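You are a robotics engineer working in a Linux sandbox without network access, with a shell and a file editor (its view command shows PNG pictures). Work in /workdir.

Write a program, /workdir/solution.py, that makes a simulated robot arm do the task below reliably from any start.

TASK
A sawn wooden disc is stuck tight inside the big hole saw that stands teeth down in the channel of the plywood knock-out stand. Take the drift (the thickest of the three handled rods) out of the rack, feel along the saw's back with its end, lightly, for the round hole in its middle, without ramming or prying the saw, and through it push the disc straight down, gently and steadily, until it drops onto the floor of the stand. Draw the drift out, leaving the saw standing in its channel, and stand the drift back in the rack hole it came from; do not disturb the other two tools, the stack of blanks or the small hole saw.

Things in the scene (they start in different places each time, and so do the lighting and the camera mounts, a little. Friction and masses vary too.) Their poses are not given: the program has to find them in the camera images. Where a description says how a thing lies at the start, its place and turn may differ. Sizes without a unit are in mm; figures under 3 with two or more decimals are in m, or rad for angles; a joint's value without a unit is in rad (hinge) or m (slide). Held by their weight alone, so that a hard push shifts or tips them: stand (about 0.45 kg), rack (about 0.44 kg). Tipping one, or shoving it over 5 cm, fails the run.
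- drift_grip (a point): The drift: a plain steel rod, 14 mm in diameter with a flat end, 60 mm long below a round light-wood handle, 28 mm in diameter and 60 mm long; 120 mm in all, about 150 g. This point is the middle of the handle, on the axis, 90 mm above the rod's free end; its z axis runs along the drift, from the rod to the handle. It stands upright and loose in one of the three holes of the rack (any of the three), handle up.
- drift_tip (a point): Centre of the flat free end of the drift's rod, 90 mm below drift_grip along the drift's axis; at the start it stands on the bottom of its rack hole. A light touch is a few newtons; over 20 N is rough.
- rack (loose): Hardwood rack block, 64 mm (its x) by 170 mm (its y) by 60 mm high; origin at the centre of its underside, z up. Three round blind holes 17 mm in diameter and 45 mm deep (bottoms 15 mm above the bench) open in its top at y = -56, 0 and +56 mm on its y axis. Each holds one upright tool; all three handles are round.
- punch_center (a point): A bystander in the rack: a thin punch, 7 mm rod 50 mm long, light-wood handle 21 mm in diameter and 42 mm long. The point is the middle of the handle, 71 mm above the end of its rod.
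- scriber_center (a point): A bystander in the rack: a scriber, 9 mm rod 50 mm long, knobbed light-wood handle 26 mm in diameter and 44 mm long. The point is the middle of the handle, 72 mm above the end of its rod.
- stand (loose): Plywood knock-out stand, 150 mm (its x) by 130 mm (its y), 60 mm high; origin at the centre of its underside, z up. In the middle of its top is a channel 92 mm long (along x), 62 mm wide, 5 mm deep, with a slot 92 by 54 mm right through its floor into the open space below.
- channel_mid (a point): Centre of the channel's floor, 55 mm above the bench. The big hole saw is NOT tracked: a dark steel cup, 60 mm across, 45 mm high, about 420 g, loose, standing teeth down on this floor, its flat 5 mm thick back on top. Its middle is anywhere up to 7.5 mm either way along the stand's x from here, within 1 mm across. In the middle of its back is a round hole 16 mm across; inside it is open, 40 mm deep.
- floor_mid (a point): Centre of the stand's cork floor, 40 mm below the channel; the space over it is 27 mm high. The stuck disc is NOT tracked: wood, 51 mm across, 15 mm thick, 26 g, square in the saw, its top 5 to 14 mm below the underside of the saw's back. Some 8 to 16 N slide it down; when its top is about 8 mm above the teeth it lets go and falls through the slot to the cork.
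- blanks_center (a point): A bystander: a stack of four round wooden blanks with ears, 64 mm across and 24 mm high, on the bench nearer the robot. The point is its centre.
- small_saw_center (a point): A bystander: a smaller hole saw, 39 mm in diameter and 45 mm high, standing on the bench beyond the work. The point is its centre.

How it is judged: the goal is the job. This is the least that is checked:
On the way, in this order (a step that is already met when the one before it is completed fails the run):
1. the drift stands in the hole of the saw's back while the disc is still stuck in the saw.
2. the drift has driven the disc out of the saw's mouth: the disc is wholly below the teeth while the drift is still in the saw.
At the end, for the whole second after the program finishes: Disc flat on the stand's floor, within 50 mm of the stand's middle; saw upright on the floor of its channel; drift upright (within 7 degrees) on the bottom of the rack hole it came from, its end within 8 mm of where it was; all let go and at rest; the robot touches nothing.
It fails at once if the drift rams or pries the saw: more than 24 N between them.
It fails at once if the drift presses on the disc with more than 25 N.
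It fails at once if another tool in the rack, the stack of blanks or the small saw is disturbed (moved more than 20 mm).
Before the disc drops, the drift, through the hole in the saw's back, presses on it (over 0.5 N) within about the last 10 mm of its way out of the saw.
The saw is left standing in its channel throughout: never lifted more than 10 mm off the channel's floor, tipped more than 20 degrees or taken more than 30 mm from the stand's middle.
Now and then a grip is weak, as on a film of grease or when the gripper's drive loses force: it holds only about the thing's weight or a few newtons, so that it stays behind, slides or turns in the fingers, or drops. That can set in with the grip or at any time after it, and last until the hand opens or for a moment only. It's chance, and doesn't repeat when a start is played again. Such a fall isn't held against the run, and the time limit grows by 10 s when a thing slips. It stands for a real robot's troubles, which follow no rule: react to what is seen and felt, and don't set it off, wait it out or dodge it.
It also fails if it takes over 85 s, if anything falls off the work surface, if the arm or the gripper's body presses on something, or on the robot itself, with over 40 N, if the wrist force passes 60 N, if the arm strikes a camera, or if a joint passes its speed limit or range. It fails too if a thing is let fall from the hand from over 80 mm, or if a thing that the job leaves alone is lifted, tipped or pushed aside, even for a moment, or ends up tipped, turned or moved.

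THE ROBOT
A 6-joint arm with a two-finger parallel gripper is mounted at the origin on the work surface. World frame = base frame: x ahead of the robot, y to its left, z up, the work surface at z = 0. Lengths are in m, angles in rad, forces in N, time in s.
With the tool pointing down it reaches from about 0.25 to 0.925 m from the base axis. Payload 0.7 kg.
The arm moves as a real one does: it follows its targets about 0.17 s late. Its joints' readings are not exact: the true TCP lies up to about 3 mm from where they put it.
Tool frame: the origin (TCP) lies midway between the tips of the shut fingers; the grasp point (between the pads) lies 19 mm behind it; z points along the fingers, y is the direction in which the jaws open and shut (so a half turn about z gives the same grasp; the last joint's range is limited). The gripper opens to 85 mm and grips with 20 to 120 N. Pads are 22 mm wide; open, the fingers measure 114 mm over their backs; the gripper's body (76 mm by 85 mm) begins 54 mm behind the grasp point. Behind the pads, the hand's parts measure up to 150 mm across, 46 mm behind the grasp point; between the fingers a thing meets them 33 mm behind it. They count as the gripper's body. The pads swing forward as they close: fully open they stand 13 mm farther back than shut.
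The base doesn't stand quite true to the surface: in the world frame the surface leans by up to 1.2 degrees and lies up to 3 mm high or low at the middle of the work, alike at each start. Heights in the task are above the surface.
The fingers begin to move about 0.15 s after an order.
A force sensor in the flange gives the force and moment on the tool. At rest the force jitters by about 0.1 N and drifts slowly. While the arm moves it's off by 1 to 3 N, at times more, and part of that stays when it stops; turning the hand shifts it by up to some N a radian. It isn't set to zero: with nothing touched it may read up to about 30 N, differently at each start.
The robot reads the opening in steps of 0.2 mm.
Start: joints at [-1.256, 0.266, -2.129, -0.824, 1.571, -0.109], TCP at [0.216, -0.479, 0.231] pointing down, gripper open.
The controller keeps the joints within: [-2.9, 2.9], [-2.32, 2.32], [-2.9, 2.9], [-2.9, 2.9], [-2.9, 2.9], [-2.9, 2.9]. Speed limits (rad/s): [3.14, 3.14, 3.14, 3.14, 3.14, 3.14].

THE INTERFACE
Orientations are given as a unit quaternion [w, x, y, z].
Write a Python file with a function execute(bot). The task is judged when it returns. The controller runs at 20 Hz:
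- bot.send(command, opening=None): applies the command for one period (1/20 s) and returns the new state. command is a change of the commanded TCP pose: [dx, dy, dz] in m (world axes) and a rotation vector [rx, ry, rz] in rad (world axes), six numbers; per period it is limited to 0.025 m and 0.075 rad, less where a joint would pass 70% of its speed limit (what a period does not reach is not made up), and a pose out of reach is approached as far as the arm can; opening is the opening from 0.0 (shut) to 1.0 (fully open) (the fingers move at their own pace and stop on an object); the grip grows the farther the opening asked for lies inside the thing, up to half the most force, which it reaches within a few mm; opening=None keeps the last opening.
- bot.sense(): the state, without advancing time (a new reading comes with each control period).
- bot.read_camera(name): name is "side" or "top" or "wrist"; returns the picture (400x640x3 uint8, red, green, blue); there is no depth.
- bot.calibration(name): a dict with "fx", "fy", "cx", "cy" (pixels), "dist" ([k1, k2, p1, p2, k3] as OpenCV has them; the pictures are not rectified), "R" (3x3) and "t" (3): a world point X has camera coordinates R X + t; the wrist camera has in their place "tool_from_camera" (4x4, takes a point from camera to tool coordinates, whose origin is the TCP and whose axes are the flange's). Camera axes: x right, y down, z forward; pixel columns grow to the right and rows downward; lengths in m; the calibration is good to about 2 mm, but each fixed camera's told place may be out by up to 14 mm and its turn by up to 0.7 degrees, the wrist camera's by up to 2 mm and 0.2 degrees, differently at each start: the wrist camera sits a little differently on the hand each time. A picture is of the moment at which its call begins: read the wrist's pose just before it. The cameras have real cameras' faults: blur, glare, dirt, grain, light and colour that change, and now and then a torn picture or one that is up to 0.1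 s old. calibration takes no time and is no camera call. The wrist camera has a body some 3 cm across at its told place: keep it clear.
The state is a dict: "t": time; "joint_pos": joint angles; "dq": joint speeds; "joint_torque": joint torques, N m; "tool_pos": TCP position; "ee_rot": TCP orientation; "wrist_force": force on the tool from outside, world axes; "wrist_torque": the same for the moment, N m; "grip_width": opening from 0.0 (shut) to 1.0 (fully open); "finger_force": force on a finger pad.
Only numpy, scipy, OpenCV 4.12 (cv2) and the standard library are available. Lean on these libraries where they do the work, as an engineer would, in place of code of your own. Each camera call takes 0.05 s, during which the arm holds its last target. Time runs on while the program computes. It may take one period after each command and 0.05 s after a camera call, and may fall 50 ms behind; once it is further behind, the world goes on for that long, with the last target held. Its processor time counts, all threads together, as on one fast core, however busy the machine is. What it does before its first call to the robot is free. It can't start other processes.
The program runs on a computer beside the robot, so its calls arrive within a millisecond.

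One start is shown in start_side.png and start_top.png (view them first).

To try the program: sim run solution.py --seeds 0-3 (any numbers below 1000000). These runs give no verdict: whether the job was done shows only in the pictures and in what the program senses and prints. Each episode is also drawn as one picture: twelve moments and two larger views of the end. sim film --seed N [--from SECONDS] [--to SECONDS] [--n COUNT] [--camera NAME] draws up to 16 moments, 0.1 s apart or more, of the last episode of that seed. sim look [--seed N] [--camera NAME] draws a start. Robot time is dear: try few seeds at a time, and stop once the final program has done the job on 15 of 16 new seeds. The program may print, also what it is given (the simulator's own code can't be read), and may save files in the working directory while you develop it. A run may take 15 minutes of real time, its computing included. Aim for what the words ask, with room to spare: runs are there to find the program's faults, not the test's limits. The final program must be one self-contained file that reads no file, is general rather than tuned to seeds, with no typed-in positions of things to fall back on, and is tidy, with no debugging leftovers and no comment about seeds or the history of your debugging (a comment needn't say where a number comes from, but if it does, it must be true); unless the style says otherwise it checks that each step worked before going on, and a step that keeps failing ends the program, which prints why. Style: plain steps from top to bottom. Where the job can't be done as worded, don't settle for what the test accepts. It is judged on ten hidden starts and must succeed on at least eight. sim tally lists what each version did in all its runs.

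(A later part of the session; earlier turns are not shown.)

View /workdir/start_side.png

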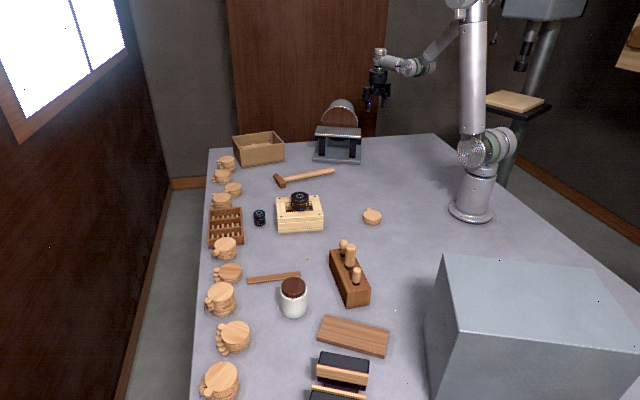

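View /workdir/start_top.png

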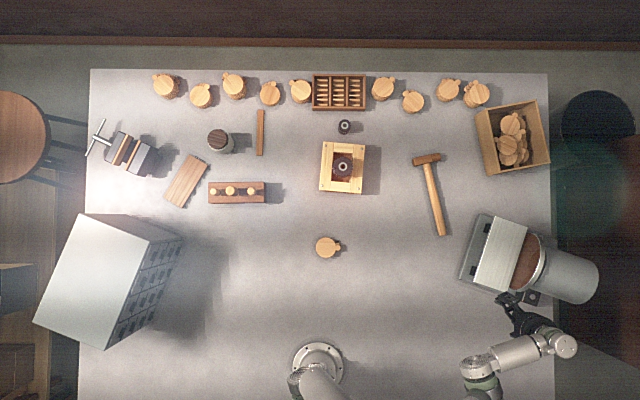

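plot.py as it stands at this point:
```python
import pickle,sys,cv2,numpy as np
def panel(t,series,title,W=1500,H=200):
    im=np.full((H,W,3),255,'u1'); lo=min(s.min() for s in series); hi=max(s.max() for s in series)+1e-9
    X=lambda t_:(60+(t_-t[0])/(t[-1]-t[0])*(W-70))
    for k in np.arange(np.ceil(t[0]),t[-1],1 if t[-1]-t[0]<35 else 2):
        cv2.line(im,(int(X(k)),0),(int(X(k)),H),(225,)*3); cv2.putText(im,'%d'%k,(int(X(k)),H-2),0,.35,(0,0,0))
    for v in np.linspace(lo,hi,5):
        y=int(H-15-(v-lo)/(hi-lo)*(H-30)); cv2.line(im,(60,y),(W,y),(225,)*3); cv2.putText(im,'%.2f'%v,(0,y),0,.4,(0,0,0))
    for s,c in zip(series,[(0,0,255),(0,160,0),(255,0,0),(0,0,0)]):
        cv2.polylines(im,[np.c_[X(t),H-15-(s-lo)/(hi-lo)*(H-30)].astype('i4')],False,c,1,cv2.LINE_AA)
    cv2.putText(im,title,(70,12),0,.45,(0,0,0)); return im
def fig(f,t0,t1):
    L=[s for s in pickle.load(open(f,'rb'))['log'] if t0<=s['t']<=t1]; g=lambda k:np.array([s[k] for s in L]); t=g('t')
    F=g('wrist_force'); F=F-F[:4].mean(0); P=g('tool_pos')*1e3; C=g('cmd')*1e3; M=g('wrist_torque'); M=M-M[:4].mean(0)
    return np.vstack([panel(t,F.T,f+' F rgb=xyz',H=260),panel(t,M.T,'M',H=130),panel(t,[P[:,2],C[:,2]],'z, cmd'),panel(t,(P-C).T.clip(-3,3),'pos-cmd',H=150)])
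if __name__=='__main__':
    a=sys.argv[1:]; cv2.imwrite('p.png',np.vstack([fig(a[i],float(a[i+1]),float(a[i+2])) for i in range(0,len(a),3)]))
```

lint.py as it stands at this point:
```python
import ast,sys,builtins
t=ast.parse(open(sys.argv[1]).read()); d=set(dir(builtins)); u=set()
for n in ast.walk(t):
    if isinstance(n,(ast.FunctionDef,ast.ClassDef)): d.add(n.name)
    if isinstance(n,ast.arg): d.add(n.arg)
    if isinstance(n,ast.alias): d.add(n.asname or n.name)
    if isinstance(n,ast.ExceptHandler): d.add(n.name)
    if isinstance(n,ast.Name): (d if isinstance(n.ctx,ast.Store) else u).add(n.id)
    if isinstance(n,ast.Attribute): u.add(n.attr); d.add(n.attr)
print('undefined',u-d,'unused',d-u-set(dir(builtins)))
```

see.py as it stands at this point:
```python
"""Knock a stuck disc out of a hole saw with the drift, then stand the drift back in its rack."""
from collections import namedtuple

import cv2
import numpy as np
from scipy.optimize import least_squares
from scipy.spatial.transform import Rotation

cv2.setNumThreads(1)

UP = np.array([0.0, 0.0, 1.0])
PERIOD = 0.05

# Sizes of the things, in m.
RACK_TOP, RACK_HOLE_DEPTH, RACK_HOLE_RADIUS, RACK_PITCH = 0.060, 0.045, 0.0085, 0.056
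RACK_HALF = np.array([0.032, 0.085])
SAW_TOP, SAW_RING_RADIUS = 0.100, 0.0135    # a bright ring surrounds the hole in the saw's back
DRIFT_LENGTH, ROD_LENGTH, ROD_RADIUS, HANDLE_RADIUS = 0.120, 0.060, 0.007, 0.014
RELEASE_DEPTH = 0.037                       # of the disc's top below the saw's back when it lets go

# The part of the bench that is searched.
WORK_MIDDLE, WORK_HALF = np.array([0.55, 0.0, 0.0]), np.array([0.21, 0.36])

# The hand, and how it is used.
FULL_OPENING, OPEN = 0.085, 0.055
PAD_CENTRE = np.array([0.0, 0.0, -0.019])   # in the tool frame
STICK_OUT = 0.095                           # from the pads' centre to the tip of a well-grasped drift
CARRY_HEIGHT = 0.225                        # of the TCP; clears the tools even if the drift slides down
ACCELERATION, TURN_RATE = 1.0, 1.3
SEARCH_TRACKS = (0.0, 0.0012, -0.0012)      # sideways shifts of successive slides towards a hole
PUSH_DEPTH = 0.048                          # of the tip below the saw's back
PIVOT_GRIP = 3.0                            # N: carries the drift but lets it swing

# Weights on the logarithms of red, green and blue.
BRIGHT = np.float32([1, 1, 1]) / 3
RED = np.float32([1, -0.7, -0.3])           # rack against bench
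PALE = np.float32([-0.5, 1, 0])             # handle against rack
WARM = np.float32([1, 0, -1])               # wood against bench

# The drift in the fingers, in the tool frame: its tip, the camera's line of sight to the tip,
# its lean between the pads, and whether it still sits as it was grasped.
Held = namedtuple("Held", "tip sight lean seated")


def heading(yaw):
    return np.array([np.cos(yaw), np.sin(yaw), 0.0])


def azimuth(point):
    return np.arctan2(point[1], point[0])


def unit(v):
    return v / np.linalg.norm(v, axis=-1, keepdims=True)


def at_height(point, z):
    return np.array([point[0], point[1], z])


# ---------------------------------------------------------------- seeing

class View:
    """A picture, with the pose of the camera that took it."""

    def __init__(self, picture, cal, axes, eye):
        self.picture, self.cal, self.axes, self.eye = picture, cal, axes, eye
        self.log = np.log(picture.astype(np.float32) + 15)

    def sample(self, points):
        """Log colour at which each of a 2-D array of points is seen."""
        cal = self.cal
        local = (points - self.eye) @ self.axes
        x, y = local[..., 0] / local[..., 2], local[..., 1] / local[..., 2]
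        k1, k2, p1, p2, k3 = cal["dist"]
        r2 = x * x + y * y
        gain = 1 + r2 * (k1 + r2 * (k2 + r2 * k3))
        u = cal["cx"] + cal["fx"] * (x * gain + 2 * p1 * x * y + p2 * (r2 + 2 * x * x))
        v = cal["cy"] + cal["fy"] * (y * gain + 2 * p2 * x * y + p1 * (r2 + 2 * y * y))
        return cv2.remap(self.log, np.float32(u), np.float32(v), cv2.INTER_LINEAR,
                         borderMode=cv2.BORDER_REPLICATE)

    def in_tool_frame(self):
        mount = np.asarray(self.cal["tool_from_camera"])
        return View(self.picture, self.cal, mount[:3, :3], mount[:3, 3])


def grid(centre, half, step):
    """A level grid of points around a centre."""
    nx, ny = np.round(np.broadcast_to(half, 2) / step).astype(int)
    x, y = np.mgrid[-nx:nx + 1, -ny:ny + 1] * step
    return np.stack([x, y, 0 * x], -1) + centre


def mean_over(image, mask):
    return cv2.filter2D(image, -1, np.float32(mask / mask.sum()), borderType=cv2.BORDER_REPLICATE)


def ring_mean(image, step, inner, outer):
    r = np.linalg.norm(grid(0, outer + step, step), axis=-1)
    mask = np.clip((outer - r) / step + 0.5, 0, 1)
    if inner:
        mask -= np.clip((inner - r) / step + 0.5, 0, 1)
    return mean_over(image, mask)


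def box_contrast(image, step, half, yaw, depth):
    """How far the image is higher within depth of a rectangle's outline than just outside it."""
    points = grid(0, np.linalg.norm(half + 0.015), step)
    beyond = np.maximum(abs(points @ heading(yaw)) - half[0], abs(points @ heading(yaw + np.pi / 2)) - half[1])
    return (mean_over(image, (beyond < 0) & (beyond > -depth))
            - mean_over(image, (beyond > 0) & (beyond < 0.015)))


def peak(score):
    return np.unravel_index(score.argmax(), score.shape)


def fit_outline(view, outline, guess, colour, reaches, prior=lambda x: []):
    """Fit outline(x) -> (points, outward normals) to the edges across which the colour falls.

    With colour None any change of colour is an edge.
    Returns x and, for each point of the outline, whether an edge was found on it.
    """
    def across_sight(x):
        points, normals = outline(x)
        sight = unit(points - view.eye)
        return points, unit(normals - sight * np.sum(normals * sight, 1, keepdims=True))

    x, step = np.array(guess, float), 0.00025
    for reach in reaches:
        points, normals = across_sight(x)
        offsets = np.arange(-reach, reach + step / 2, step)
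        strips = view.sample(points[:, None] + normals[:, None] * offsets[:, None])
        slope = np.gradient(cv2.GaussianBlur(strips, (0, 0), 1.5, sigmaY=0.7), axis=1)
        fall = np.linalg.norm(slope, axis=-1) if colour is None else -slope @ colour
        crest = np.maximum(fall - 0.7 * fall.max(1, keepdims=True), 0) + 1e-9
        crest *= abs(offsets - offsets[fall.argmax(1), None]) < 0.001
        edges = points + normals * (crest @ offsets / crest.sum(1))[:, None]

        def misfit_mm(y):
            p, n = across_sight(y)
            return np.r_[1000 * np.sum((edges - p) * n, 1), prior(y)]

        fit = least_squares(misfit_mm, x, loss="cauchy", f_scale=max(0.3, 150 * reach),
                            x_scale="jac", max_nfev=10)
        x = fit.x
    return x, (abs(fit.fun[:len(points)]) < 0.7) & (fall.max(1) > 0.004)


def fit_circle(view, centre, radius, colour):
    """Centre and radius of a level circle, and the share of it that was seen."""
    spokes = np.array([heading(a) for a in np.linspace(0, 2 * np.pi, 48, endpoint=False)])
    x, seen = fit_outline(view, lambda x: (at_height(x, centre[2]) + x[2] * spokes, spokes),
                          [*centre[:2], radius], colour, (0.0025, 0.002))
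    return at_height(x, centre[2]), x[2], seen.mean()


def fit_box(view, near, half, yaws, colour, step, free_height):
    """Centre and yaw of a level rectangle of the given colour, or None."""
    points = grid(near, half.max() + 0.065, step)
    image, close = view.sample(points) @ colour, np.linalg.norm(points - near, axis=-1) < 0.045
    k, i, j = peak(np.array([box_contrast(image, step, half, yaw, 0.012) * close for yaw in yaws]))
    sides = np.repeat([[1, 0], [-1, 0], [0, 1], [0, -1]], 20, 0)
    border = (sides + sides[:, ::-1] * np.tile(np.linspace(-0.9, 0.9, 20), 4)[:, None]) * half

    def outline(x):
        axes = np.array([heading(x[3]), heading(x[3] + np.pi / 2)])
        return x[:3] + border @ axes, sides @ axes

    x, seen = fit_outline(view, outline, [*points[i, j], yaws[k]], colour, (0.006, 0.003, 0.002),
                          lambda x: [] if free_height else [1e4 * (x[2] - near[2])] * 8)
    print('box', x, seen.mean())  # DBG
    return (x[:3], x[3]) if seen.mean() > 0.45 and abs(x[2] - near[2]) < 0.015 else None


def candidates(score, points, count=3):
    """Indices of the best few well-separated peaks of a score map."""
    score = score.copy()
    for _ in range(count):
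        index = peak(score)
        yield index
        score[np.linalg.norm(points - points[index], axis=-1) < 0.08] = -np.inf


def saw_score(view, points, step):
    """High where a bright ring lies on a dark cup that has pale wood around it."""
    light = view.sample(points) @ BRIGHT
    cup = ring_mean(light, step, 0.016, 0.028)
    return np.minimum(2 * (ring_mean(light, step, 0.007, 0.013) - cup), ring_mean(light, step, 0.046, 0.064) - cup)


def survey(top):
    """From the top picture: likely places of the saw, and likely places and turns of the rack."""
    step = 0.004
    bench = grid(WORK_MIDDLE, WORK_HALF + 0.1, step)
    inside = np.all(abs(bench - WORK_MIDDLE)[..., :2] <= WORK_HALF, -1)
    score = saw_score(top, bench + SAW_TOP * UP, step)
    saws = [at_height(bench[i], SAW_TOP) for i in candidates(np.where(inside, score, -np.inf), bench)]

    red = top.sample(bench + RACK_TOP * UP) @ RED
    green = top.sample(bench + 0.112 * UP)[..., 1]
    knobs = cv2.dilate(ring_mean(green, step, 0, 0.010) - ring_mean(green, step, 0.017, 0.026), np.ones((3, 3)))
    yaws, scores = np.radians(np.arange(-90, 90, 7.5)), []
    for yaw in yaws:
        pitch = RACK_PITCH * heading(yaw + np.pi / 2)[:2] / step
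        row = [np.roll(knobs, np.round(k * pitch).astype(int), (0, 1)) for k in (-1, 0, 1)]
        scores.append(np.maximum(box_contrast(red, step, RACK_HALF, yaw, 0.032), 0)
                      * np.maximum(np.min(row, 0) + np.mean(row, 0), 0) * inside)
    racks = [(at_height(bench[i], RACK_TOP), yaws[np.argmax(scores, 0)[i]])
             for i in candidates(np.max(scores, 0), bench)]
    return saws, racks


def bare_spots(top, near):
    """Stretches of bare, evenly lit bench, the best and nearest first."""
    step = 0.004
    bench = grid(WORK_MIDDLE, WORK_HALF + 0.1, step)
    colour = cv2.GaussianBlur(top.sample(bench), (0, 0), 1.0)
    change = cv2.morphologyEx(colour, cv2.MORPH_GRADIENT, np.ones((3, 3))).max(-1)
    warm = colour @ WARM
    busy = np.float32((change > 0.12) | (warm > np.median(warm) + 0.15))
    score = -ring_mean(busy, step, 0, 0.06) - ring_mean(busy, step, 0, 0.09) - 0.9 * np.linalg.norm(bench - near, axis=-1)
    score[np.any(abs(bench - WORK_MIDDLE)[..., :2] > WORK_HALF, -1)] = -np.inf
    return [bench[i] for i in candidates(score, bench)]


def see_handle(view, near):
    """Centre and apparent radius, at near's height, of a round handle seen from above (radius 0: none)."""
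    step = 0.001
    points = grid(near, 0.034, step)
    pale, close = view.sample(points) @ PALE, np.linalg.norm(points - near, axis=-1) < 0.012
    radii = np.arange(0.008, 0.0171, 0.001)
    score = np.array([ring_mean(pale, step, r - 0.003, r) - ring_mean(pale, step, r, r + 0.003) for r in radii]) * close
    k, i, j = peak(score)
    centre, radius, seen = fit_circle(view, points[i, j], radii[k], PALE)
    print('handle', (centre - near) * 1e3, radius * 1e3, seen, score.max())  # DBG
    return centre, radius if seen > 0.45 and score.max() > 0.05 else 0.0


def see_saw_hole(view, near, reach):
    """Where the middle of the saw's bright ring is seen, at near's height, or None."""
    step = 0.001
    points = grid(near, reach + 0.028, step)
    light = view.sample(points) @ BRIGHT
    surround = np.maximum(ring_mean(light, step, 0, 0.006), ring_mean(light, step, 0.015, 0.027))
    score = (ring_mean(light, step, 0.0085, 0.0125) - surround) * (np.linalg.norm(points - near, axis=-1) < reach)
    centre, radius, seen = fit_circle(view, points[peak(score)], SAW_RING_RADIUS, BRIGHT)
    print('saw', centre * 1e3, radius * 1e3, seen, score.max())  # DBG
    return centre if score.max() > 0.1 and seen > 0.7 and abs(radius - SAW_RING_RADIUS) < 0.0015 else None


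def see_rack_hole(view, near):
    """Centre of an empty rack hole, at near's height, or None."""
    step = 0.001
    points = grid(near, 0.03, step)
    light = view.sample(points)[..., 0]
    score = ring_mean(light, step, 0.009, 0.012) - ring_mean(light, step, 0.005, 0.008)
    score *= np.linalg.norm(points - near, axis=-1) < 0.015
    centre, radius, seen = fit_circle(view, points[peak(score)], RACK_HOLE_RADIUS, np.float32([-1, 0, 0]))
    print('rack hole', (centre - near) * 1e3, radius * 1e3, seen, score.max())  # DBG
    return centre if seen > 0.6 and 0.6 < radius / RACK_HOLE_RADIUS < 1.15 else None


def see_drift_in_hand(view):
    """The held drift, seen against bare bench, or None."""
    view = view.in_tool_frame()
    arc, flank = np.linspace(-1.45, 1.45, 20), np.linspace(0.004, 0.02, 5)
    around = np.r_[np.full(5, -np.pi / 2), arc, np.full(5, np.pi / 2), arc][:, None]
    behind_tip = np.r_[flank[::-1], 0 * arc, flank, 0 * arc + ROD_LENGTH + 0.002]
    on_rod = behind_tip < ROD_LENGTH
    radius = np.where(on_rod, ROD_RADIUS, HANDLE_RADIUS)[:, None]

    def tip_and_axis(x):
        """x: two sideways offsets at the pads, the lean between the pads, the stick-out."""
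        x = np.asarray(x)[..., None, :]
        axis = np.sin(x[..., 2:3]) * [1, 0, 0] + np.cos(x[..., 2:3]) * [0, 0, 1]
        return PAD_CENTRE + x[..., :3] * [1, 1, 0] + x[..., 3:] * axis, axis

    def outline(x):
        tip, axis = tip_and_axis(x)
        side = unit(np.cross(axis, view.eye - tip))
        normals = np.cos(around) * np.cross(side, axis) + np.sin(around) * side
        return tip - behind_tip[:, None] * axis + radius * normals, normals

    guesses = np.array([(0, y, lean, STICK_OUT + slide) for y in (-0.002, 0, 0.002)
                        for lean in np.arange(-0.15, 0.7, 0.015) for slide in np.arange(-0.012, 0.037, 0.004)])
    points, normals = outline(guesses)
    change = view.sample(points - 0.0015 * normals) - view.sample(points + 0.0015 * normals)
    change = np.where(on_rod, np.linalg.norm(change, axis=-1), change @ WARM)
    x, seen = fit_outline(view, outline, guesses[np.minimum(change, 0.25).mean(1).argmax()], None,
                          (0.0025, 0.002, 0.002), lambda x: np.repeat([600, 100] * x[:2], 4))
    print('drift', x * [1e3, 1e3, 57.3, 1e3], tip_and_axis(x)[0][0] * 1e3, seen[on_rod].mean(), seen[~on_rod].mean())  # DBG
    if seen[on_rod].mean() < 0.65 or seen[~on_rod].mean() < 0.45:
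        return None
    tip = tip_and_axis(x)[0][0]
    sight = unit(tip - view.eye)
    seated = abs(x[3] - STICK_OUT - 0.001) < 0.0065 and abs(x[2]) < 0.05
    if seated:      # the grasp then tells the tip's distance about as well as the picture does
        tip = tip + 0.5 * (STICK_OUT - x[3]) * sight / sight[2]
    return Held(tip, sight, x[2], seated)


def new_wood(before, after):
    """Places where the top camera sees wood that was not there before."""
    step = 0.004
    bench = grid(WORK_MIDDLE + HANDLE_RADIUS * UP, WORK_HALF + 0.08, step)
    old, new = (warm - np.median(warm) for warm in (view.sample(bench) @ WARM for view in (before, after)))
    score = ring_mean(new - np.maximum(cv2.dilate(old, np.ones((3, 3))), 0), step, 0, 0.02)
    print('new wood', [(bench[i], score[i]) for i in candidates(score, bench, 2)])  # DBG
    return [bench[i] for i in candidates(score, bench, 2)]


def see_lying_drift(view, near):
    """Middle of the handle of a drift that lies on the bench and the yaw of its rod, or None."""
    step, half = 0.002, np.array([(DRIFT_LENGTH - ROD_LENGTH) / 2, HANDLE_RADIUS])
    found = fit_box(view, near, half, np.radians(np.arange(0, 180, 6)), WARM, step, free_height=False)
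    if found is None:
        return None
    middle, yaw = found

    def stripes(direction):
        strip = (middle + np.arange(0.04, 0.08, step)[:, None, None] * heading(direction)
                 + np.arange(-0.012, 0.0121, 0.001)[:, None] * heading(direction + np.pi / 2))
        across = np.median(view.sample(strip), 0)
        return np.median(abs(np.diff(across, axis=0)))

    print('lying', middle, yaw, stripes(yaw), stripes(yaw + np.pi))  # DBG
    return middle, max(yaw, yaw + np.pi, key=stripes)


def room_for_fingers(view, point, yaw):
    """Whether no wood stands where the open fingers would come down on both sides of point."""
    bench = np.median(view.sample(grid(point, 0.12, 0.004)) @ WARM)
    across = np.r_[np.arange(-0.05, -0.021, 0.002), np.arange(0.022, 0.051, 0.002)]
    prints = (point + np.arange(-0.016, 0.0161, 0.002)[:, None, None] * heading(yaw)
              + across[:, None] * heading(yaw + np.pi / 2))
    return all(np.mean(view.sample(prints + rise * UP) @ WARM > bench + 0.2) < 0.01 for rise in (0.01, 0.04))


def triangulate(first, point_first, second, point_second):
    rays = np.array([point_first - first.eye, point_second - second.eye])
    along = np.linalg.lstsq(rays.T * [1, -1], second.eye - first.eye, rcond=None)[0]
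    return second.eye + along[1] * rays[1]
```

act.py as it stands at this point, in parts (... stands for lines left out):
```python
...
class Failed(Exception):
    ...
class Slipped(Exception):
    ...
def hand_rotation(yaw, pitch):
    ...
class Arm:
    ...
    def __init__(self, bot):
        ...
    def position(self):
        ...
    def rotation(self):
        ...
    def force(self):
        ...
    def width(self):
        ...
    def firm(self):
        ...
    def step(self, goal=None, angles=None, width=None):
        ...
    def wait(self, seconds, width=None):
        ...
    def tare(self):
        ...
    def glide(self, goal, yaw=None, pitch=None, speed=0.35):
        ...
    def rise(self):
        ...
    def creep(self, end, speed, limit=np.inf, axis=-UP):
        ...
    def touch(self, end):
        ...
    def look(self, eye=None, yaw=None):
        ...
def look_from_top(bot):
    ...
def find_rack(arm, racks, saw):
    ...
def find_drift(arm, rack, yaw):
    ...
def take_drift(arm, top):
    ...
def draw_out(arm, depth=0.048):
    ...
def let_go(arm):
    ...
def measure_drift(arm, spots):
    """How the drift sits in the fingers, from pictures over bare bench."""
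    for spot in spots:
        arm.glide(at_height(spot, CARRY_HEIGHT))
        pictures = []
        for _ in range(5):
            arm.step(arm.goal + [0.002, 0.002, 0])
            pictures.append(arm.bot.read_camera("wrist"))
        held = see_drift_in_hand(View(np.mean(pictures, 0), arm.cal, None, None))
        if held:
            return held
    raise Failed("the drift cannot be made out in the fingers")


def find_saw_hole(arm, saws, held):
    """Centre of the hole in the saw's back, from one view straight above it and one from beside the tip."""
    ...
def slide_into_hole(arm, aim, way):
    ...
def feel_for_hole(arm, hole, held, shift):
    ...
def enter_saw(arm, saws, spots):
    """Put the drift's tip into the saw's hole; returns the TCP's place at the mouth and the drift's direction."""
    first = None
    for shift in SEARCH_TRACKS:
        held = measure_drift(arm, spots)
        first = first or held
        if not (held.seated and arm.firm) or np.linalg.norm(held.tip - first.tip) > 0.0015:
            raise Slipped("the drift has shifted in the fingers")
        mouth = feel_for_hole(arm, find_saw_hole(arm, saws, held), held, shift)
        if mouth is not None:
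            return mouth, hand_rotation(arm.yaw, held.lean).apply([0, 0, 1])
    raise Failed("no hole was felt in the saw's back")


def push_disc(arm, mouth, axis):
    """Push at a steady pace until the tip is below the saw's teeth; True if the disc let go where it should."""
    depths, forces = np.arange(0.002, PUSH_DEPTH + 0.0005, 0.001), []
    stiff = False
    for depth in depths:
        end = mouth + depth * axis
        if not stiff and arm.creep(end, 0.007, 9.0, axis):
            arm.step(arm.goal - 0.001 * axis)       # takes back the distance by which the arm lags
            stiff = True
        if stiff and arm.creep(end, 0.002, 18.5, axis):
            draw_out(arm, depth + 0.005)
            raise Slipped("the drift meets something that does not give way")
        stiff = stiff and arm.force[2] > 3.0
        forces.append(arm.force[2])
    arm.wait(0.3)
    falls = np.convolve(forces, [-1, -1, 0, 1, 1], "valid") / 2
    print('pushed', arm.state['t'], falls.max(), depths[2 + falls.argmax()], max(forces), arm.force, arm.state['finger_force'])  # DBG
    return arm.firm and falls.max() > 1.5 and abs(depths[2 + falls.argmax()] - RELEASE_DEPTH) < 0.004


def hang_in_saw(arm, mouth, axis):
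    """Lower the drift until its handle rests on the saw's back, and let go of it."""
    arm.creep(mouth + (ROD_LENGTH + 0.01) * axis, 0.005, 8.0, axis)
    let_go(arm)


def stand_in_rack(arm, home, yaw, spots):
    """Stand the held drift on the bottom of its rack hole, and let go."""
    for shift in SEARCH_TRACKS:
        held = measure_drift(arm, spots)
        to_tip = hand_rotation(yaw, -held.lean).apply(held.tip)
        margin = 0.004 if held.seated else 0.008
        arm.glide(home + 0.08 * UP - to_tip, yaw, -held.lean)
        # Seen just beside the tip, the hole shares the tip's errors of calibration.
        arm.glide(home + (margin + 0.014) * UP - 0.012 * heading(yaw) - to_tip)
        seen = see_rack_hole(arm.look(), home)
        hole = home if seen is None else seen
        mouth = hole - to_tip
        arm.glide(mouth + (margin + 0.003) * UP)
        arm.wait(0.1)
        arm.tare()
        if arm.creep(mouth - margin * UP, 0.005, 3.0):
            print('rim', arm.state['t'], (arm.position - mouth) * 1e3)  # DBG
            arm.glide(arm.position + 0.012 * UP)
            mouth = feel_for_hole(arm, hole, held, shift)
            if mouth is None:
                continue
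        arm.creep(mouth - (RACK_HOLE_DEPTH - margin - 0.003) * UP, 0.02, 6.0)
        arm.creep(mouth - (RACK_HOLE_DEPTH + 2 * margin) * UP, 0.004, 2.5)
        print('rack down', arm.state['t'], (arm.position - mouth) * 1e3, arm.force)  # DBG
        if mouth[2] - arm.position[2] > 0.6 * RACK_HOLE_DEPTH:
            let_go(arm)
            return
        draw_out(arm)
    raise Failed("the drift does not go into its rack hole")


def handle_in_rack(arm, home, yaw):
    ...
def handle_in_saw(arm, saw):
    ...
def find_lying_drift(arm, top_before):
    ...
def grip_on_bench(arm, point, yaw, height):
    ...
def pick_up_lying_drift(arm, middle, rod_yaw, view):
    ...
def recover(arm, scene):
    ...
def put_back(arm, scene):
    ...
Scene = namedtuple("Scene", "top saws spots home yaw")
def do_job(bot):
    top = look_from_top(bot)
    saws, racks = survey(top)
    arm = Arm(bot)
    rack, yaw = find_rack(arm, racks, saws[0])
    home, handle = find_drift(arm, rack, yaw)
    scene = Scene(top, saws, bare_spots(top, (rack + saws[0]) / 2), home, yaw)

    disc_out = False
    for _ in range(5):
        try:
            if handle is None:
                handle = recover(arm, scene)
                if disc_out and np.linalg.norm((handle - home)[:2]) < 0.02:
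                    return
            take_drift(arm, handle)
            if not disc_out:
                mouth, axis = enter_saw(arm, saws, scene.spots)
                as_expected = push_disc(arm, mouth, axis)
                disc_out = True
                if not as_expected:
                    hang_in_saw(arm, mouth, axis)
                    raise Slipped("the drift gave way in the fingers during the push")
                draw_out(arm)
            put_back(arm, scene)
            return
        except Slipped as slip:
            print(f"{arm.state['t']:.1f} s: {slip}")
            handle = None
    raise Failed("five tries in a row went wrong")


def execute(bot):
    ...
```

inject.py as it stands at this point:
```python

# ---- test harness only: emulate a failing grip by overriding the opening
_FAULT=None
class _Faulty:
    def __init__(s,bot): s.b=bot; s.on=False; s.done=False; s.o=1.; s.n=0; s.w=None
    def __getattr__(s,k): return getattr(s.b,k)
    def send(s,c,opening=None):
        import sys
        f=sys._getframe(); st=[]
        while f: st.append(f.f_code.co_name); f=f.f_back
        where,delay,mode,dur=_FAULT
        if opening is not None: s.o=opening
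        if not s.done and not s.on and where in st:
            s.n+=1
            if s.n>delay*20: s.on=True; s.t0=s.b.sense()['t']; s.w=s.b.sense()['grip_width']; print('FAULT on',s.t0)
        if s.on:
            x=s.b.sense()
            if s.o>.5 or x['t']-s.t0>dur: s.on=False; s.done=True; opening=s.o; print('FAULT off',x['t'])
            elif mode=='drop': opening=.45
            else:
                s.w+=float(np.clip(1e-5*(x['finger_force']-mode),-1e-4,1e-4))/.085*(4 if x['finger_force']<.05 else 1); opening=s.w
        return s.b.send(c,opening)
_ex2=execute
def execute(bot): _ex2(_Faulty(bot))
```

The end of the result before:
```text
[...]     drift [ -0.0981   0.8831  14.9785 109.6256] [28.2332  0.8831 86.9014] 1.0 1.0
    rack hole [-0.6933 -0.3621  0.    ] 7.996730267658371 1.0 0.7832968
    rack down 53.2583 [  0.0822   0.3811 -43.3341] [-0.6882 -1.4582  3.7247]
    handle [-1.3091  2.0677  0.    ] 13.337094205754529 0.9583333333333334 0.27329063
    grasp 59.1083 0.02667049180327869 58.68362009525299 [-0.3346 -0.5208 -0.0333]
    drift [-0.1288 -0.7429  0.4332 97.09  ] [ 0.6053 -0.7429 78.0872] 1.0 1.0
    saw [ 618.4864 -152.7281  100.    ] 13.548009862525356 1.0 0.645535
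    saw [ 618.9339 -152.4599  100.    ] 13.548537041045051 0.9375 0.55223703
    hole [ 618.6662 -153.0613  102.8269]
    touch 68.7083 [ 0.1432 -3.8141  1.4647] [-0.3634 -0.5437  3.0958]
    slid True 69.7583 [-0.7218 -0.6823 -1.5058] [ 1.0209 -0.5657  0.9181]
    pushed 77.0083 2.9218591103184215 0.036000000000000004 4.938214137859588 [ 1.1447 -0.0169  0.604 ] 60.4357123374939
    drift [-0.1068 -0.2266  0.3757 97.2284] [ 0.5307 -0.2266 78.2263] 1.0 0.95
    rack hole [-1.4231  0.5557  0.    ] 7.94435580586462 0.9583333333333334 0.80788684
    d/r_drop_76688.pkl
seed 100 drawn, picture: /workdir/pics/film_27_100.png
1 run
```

```bash
cd /workdir; cat > t3.py <<'E'
import pickle,cv2,numpy as np,glob,sys
def groups(f):
    D=pickle.load(open(f,'rb')); S=[s for s in D['shots'] if s[0]=='wrist']; i=0
    while i+4<len(S):
        if S[i+4][1]['t']-S[i][1]['t']<.6: yield D['cal']['wrist'],S[i][1],np.mean([s[2] for s in S[i:i+5]],0); i+=5
        else: i+=1
if __name__=='__main__':
    G=list(groups('d/r_weakfeel_18328.pkl')); print([(round(g[1]['t'],1),g[1]['tool_pos'].round(2)) for g in G])
    ims=[cv2.resize(g[2][90:330,180:400,::-1].astype('u1'),None,fx=2,fy=2,interpolation=cv2.INTER_CUBIC) for g in G][:8]
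    cv2.imwrite('m.png',np.vstack([np.hstack(ims[:4]),np.hstack(ims[4:])]))
E
python3 t3.py; python3 plot.py d/r_weakpush_07557.pkl 50 57 d/r_weakpush_07557.pkl 23 37
```

View /workdir/m.png

View /workdir/p.png

```text
[(14.8, array([ 0.49, -0.09,  0.23])), (15.7, array([ 0.5 , -0.09,  0.22])), (16.8, array([ 0.56, -0.06,  0.23])), (35.2, array([ 0.49, -0.09,  0.23])), (36.4, array([ 0.56, -0.06,  0.23])), (44.7, array([ 0.49, -0.1 ,  0.23])), (45.9, array([ 0.56, -0.06,  0.23])), (47.4, array([ 0.43, -0.13,  0.22]))]
```

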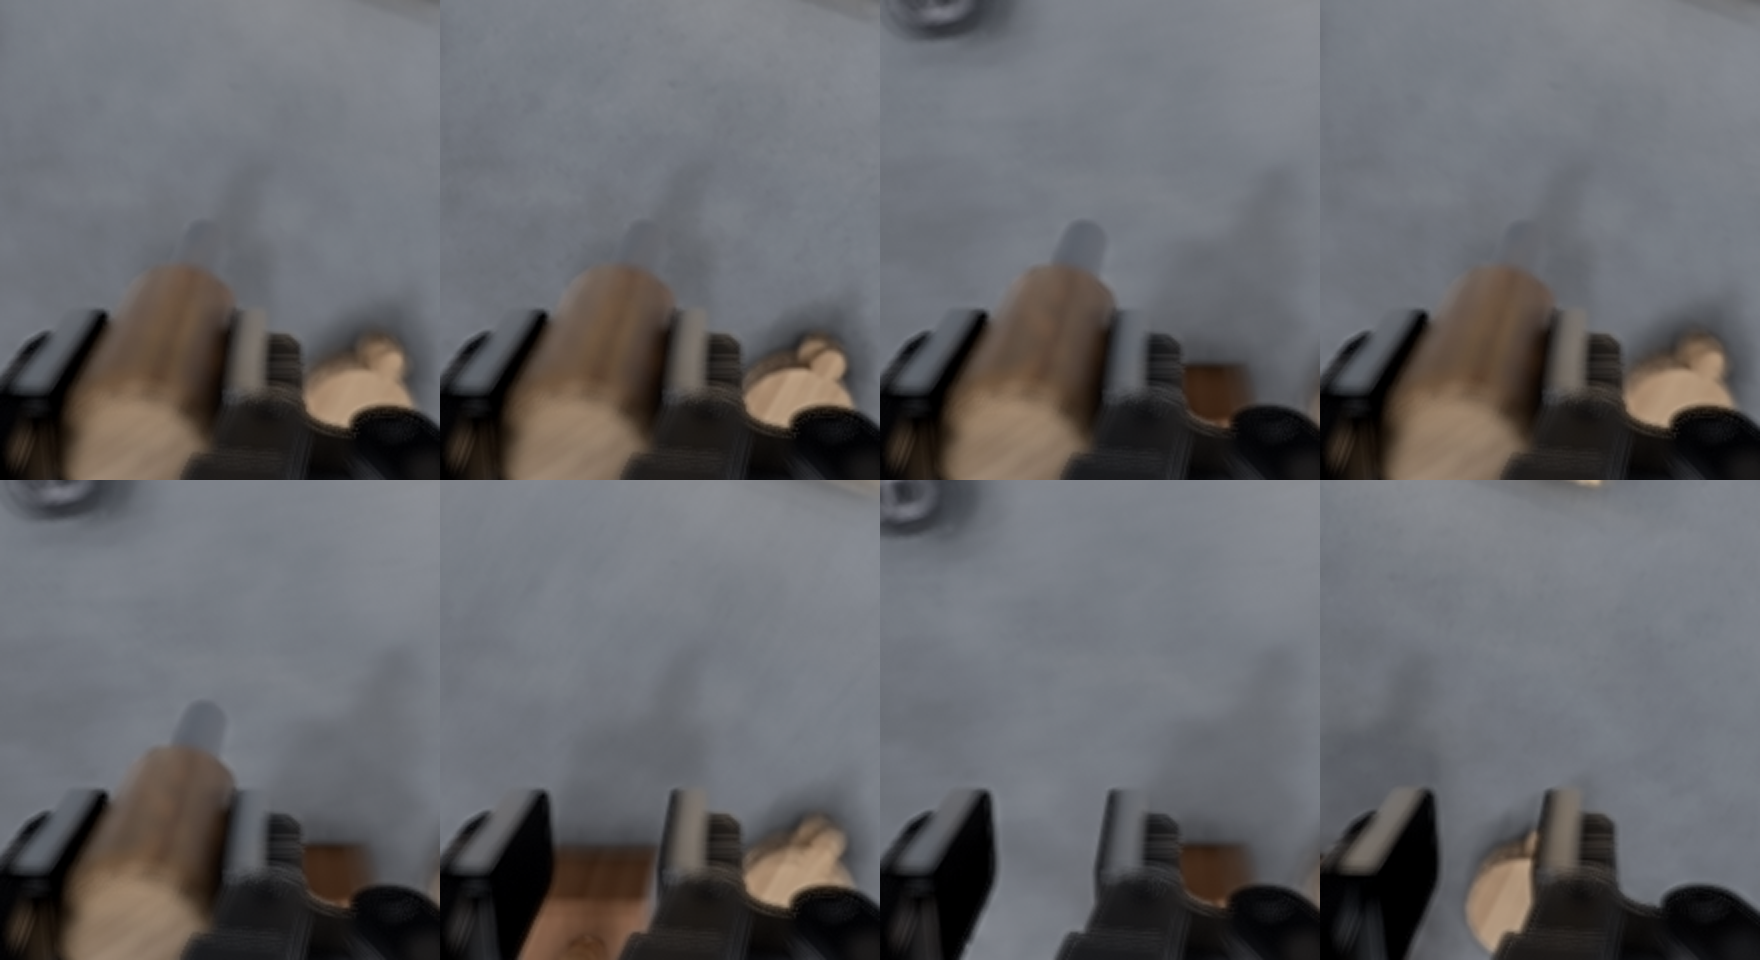

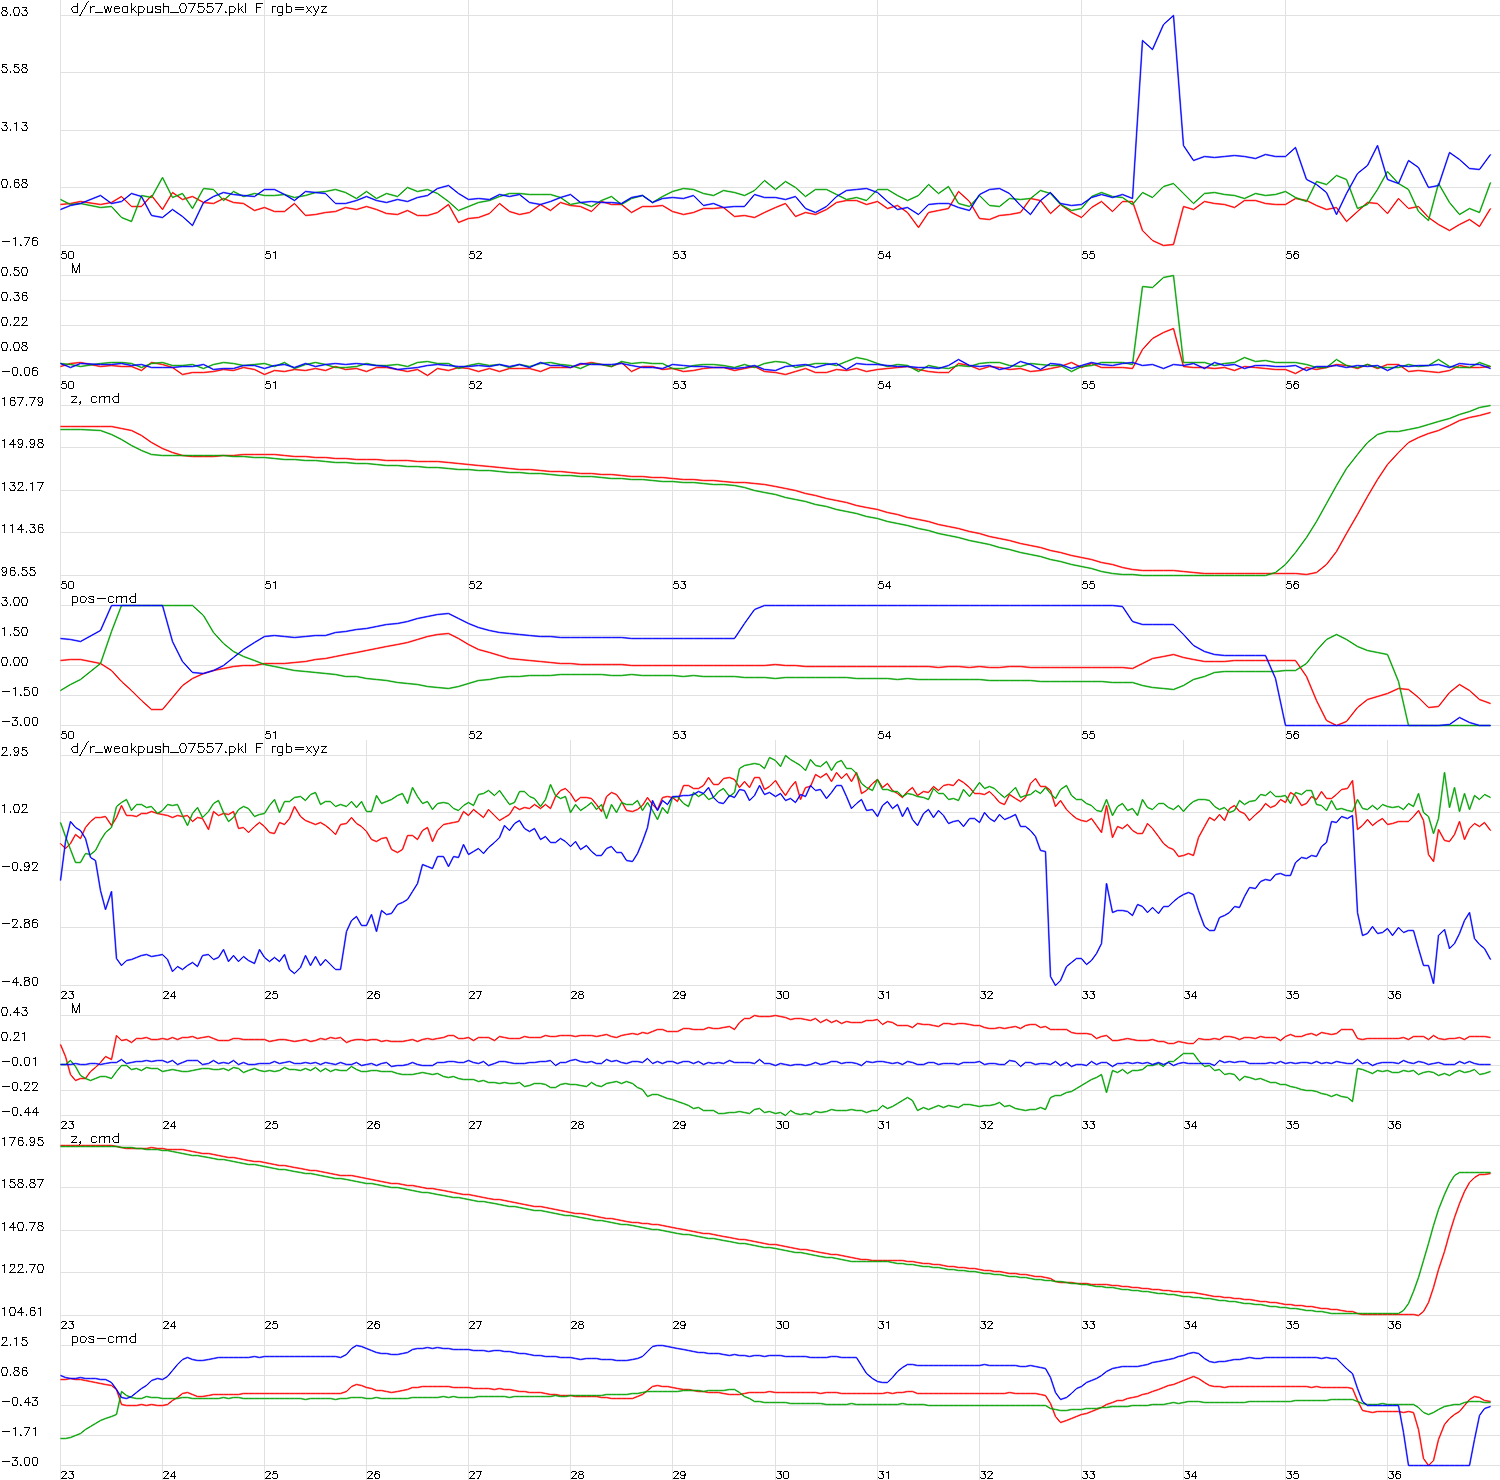

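```bash
cd /workdir; python3 - <<'E'
def rep(a,b):
    global s
    assert a in s,a
    s=s.replace(a,b)
s=open('see.py').read()
rep('''    guesses = np.array([(0, y, lean, STICK_OUT + slide) for y in (-0.002, 0, 0.002)
                        for lean in np.arange(-0.15, 0.7, 0.015) for slide in np.arange(-0.012, 0.037, 0.004)])''','''    # Leaning further from the camera than this, the rod would be hidden by the handle.
    guesses = np.array([(0, y, lean, STICK_OUT + slide) for y in (-0.002, 0, 0.002)
                        for lean in np.arange(-0.075, 0.7, 0.015) for slide in np.arange(-0.024, 0.037, 0.004)])''')
rep('''    change = np.where(on_rod, np.linalg.norm(change, axis=-1), change @ WARM)
''','''    change = np.where(on_rod, np.linalg.norm(change, axis=-1) - abs(change @ WARM), change @ WARM)
''')
rep('''    if seen[on_rod].mean() < 0.65 or seen[~on_rod].mean() < 0.45:
        return None
    tip = tip_and_axis(x)[0][0]
    sight = unit(tip - view.eye)
    seated = abs(x[3] - STICK_OUT - 0.001) < 0.0065 and abs(x[2]) < 0.05
''','''    seated = abs(x[3] - STICK_OUT) < 0.007 and abs(x[2]) < 0.05
    if seen[on_rod].mean() < (0.75 if seated else 0.85) or seen[~on_rod].mean() < 0.4:
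        return None
    tip = tip_and_axis(x)[0][0]
    sight = unit(tip - view.eye)
''')
rep("    return [bench[i] for i in candidates(score, bench)]","    return deque(bench[i] for i in candidates(score, bench, 6))")
rep("import namedtuple","import deque, namedtuple")
open('see.py','w').write(s)
s=open('act.py').read()
rep('''    for spot in spots:
        arm.glide(at_height(spot, CARRY_HEIGHT))''','''    for _ in range(len(spots)):
        arm.glide(at_height(spots[0], CARRY_HEIGHT))''')
rep('''            return held
    raise Failed("the drift cannot''','''            return held
        if arm.state["finger_force"] < 0.1:
            arm.holding = False
            raise Slipped("the fingers are empty")
        spots.rotate(-1)
    raise Failed("the drift cannot''')
rep('''hand_rotation(arm.yaw, held.lean).apply([0, 0, 1])
''','''hand_rotation(arm.yaw, held.lean).apply([0, 0, 1])
        spots.rotate(-1)
''')
rep('''            if mouth is None:
                continue
''','''            if mouth is None:
                spots.rotate(-1)
                continue
''')
rep('''    """Lower the drift until its handle rests on the saw's back, and let go of it."""
    arm.creep(mouth + (ROD_LENGTH + 0.01) * axis, 0.005, 8.0, axis)
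''','''    """Let go of the drift once it rests on the disc, or with its handle on the saw's back."""
    arm.creep(mouth + (ROD_LENGTH + 0.001) * axis, 0.005, 3.0, axis)
''')
rep("hang_in_saw","leave_in_saw")
rep('''        arm.glide(home + (margin + 0.014) * UP - 0.012 * heading(yaw) - to_tip)''','''        arm.glide(home + (margin + 0.016) * UP - 0.012 * heading(yaw) - to_tip)''')
rep('''        arm.glide(mouth + (margin + 0.003) * UP)
        arm.wait(0.1)
''','''        arm.glide(mouth + (margin + 0.016) * UP)
        arm.glide(mouth + (margin + 0.003) * UP)
''')
rep('''                if disc_out and np.linalg.norm((handle - home)[:2]) < 0.02:
                    return
''','''                in_rack = np.linalg.norm((handle - home)[:2]) < 0.02
                if in_rack and disc_out:
                    return
                # Only with the disc gone can the drift sink until its handle rests on the saw's back.
                disc_out = disc_out or (not in_rack and handle[2] < SAW_TOP + DRIFT_LENGTH - PUSH_DEPTH)
''')
rep('''                as_expected = push_disc(arm, mouth, axis)
                disc_out = True
                if not as_expected:
                    leave_in_saw(arm, mouth, axis)
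                    raise Slipped("the drift gave way in the fingers during the push")
''','''                disc_out = push_disc(arm, mouth, axis)
                if not (disc_out and arm.firm):
                    leave_in_saw(arm, mouth, axis)
                    raise Slipped("the grip gave way during the push")
''')
rep("return arm.firm and falls.max()","return falls.max()")
open('act.py','w').write(s)
s=open('inject.py').read()
rep("s.w+=float(np.clip(1e-5*(x['finger_force']-mode),-1e-4,1e-4))/.085*(4 if x['finger_force']<.05 else 1); opening=s.w","s.w=min(s.w+float(np.clip(4e-6*(x['finger_force']-mode),-1e-4,1e-4))/.085*(10 if x['finger_force']<.02 else 1),.0278/.085); opening=s.w")
open('inject.py','w').write(s)
E
cat see.py act.py > v3.py; python3 lint.py v3.py
cat > t4.py <<'E'
from see import *
from t3 import groups
import glob,time
np.set_printoptions(precision=2,suppress=True)
for f in sorted(glob.glob('d/r_*')):
    for cal,st,im in groups(f):
        t=time.time(); print(f[4:-4],round(st['t']),end=' '); h=see_drift_in_hand(View(im,cal,None,None))
        if h is None or not h.seated: print('      ^^^',h and 'unseated', round(time.time()-t,2))
E
python3 t4.py
```

```text
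undefined set() unused {'_', '__init__', 'execute'}
drop2_12024 15 drift [-0.1  -0.96  0.46 95.85] [ 0.66 -0.96 76.85] 1.0 1.0
drop2_12024 34 drift [-0.13 -0.45  0.47 95.85] [ 0.66 -0.45 76.85] 1.0 1.0
drop2_38954 14 drift [-0.02  0.19  0.96 93.89] [ 1.55  0.19 74.88] 1.0 0.5
drop2_38954 53 drift [  0.01   2.88  25.59 112.21] [48.47  2.88 82.2 ] 1.0 0.9
      ^^^ unseated 0.04
drop_12024 15 drift [-0.13 -0.88  0.51 95.84] [ 0.72 -0.88 76.83] 1.0 1.0
drop_76688 15 drift [ 0.07 -0.68  0.51 97.35] [ 0.93 -0.68 78.34] 1.0 0.9
drop_76688 40 drift [ -0.1    0.88  14.97 109.63] [28.22  0.88 86.91] 1.0 1.0
      ^^^ unseated 0.04
drop_76688 63 drift [-0.13 -0.74  0.43 97.09] [ 0.61 -0.74 78.09] 1.0 1.0
drop_76688 81 drift [-0.11 -0.23  0.38 97.23] [ 0.53 -0.23 78.23] 1.0 0.95
v1_28025 13 drift [-0.06 -0.35  0.12 96.99] [ 0.15 -0.35 77.99] 1.0 0.9
v1_28025 34 drift [-0.16 -0.69  0.14 97.41] [ 0.08 -0.69 78.41] 1.0 1.0
v1_39854 14 drift [-0.02  0.52  0.83 94.62] [ 1.35  0.52 75.61] 1.0 0.9
v1_39854 33 drift [ 0.    0.82  0.77 94.67] [ 1.27  0.82 75.66] 1.0 0.95
v1_64649 13 drift [-0.04  0.01  0.32 97.07] [ 0.5   0.01 78.07] 1.0 0.9
v1_64649 35 drift [ 0.05  0.46  0.44 96.65] [ 0.8   0.46 77.65] 1.0 1.0
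v2_14860 16 drift [-0.14 -0.53  0.04 96.3 ] [-0.07 -0.53 77.3 ] 1.0 0.95
v2_14860 38 drift [-0.13 -0.2  -0.09 96.8 ] [-0.27 -0.2  77.8 ] 1.0 1.0
v2_40476 14 drift [-0.04 -0.74  0.55 99.53] [ 0.92 -0.74 80.52] 1.0 0.95
v2_40476 38 drift [ 0.02 -0.25  0.33 99.43] [ 0.6  -0.25 80.42] 1.0 1.0
v2_44370 15 drift [ 0.03  0.67  0.56 95.13] [ 0.96  0.67 76.12] 0.7333333333333333 1.0
      ^^^ None 0.04
v2_44370 37 drift [-0.08  1.04  0.47 95.57] [ 0.71  1.04 76.57] 0.7333333333333333 0.95
      ^^^ None 0.04
v2_54030 15 drift [-0.12 -0.66  0.54 98.62] [ 0.81 -0.66 79.61] 1.0 0.9
v2_54030 38 drift [-0.12 -0.01  0.57 98.61] [ 0.85 -0.01 79.6 ] 1.0 1.0
v2_54224 16 drift [-0.27 -0.53  0.02 96.57] [-0.24 -0.53 77.57] 1.0 1.0
v2_54224 38 drift [-0.24 -0.24  0.15 96.18] [ 0.01 -0.24 77.18] 1.0 1.0
v2_60704 15 drift [-0.16 -0.36  0.33 93.58] [ 0.38 -0.36 74.58] 1.0 0.7
v2_60704 35 drift [-0.22  0.35  0.55 93.97] [ 0.67  0.35 74.97] 1.0 1.0
v2_76688 16 drift [-0.11 -0.73  0.4  97.46] [ 0.56 -0.73 78.46] 1.0 1.0
v2_76688 37 drift [-0.17 -0.29  0.25 98.17] [ 0.27 -0.29 79.17] 1.0 1.0
v2_87506 16 drift [-0.08  0.58  0.55 99.29] [ 0.87  0.58 80.29] 1.0 0.8
v2_87506 37 drift [-0.04  1.4   0.57 99.38] [ 0.95  1.4  80.38] 1.0 1.0
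weakfeel_18328 15 drift [-0.08  0.42  1.03 94.83] [ 1.62  0.42 75.81] 0.6 0.85
      ^^^ None 0.04
weakfeel_18328 16 drift [-0.02  0.31  0.81 95.26] [ 1.33  0.31 76.25] 0.6666666666666666 0.9
      ^^^ None 0.04
weakfeel_18328 17 drift [-0.08 -0.21  0.99 95.37] [ 1.56 -0.21 76.35] 1.0 0.9
weakfeel_18328 35 drift [-0.07  0.53  1.18 93.82] [ 1.87  0.53 74.8 ] 0.7 0.8
      ^^^ None 0.04
weakfeel_18328 36 drift [-0.1  -0.24  0.97 94.78] [ 1.51 -0.24 75.76] 1.0 0.85
weakfeel_18328 45 drift [ 0.01 -3.75  1.61 70.37] [ 1.99 -3.75 51.34] 0.43333333333333335 0.55
      ^^^ None 0.05
weakfeel_18328 46 drift [ 0.06  1.35 -6.53 77.22] [-8.72  1.35 57.72] 0.06666666666666667 0.35
      ^^^ None 0.04
weakfeel_18328 47 drift [ -0.02  -3.2   37.24 126.4 ] [76.47 -3.2  81.62] 0.36666666666666664 0.45
      ^^^ None 0.05
weakpush_07557 15 drift [-0.02 -0.42  0.96 94.88] [ 1.56 -0.42 75.87] 1.0 1.0
weakpush_07557 47 drift [-0.07 -0.07  0.8  96.91] [ 1.29 -0.07 77.9 ] 1.0 1.0
```

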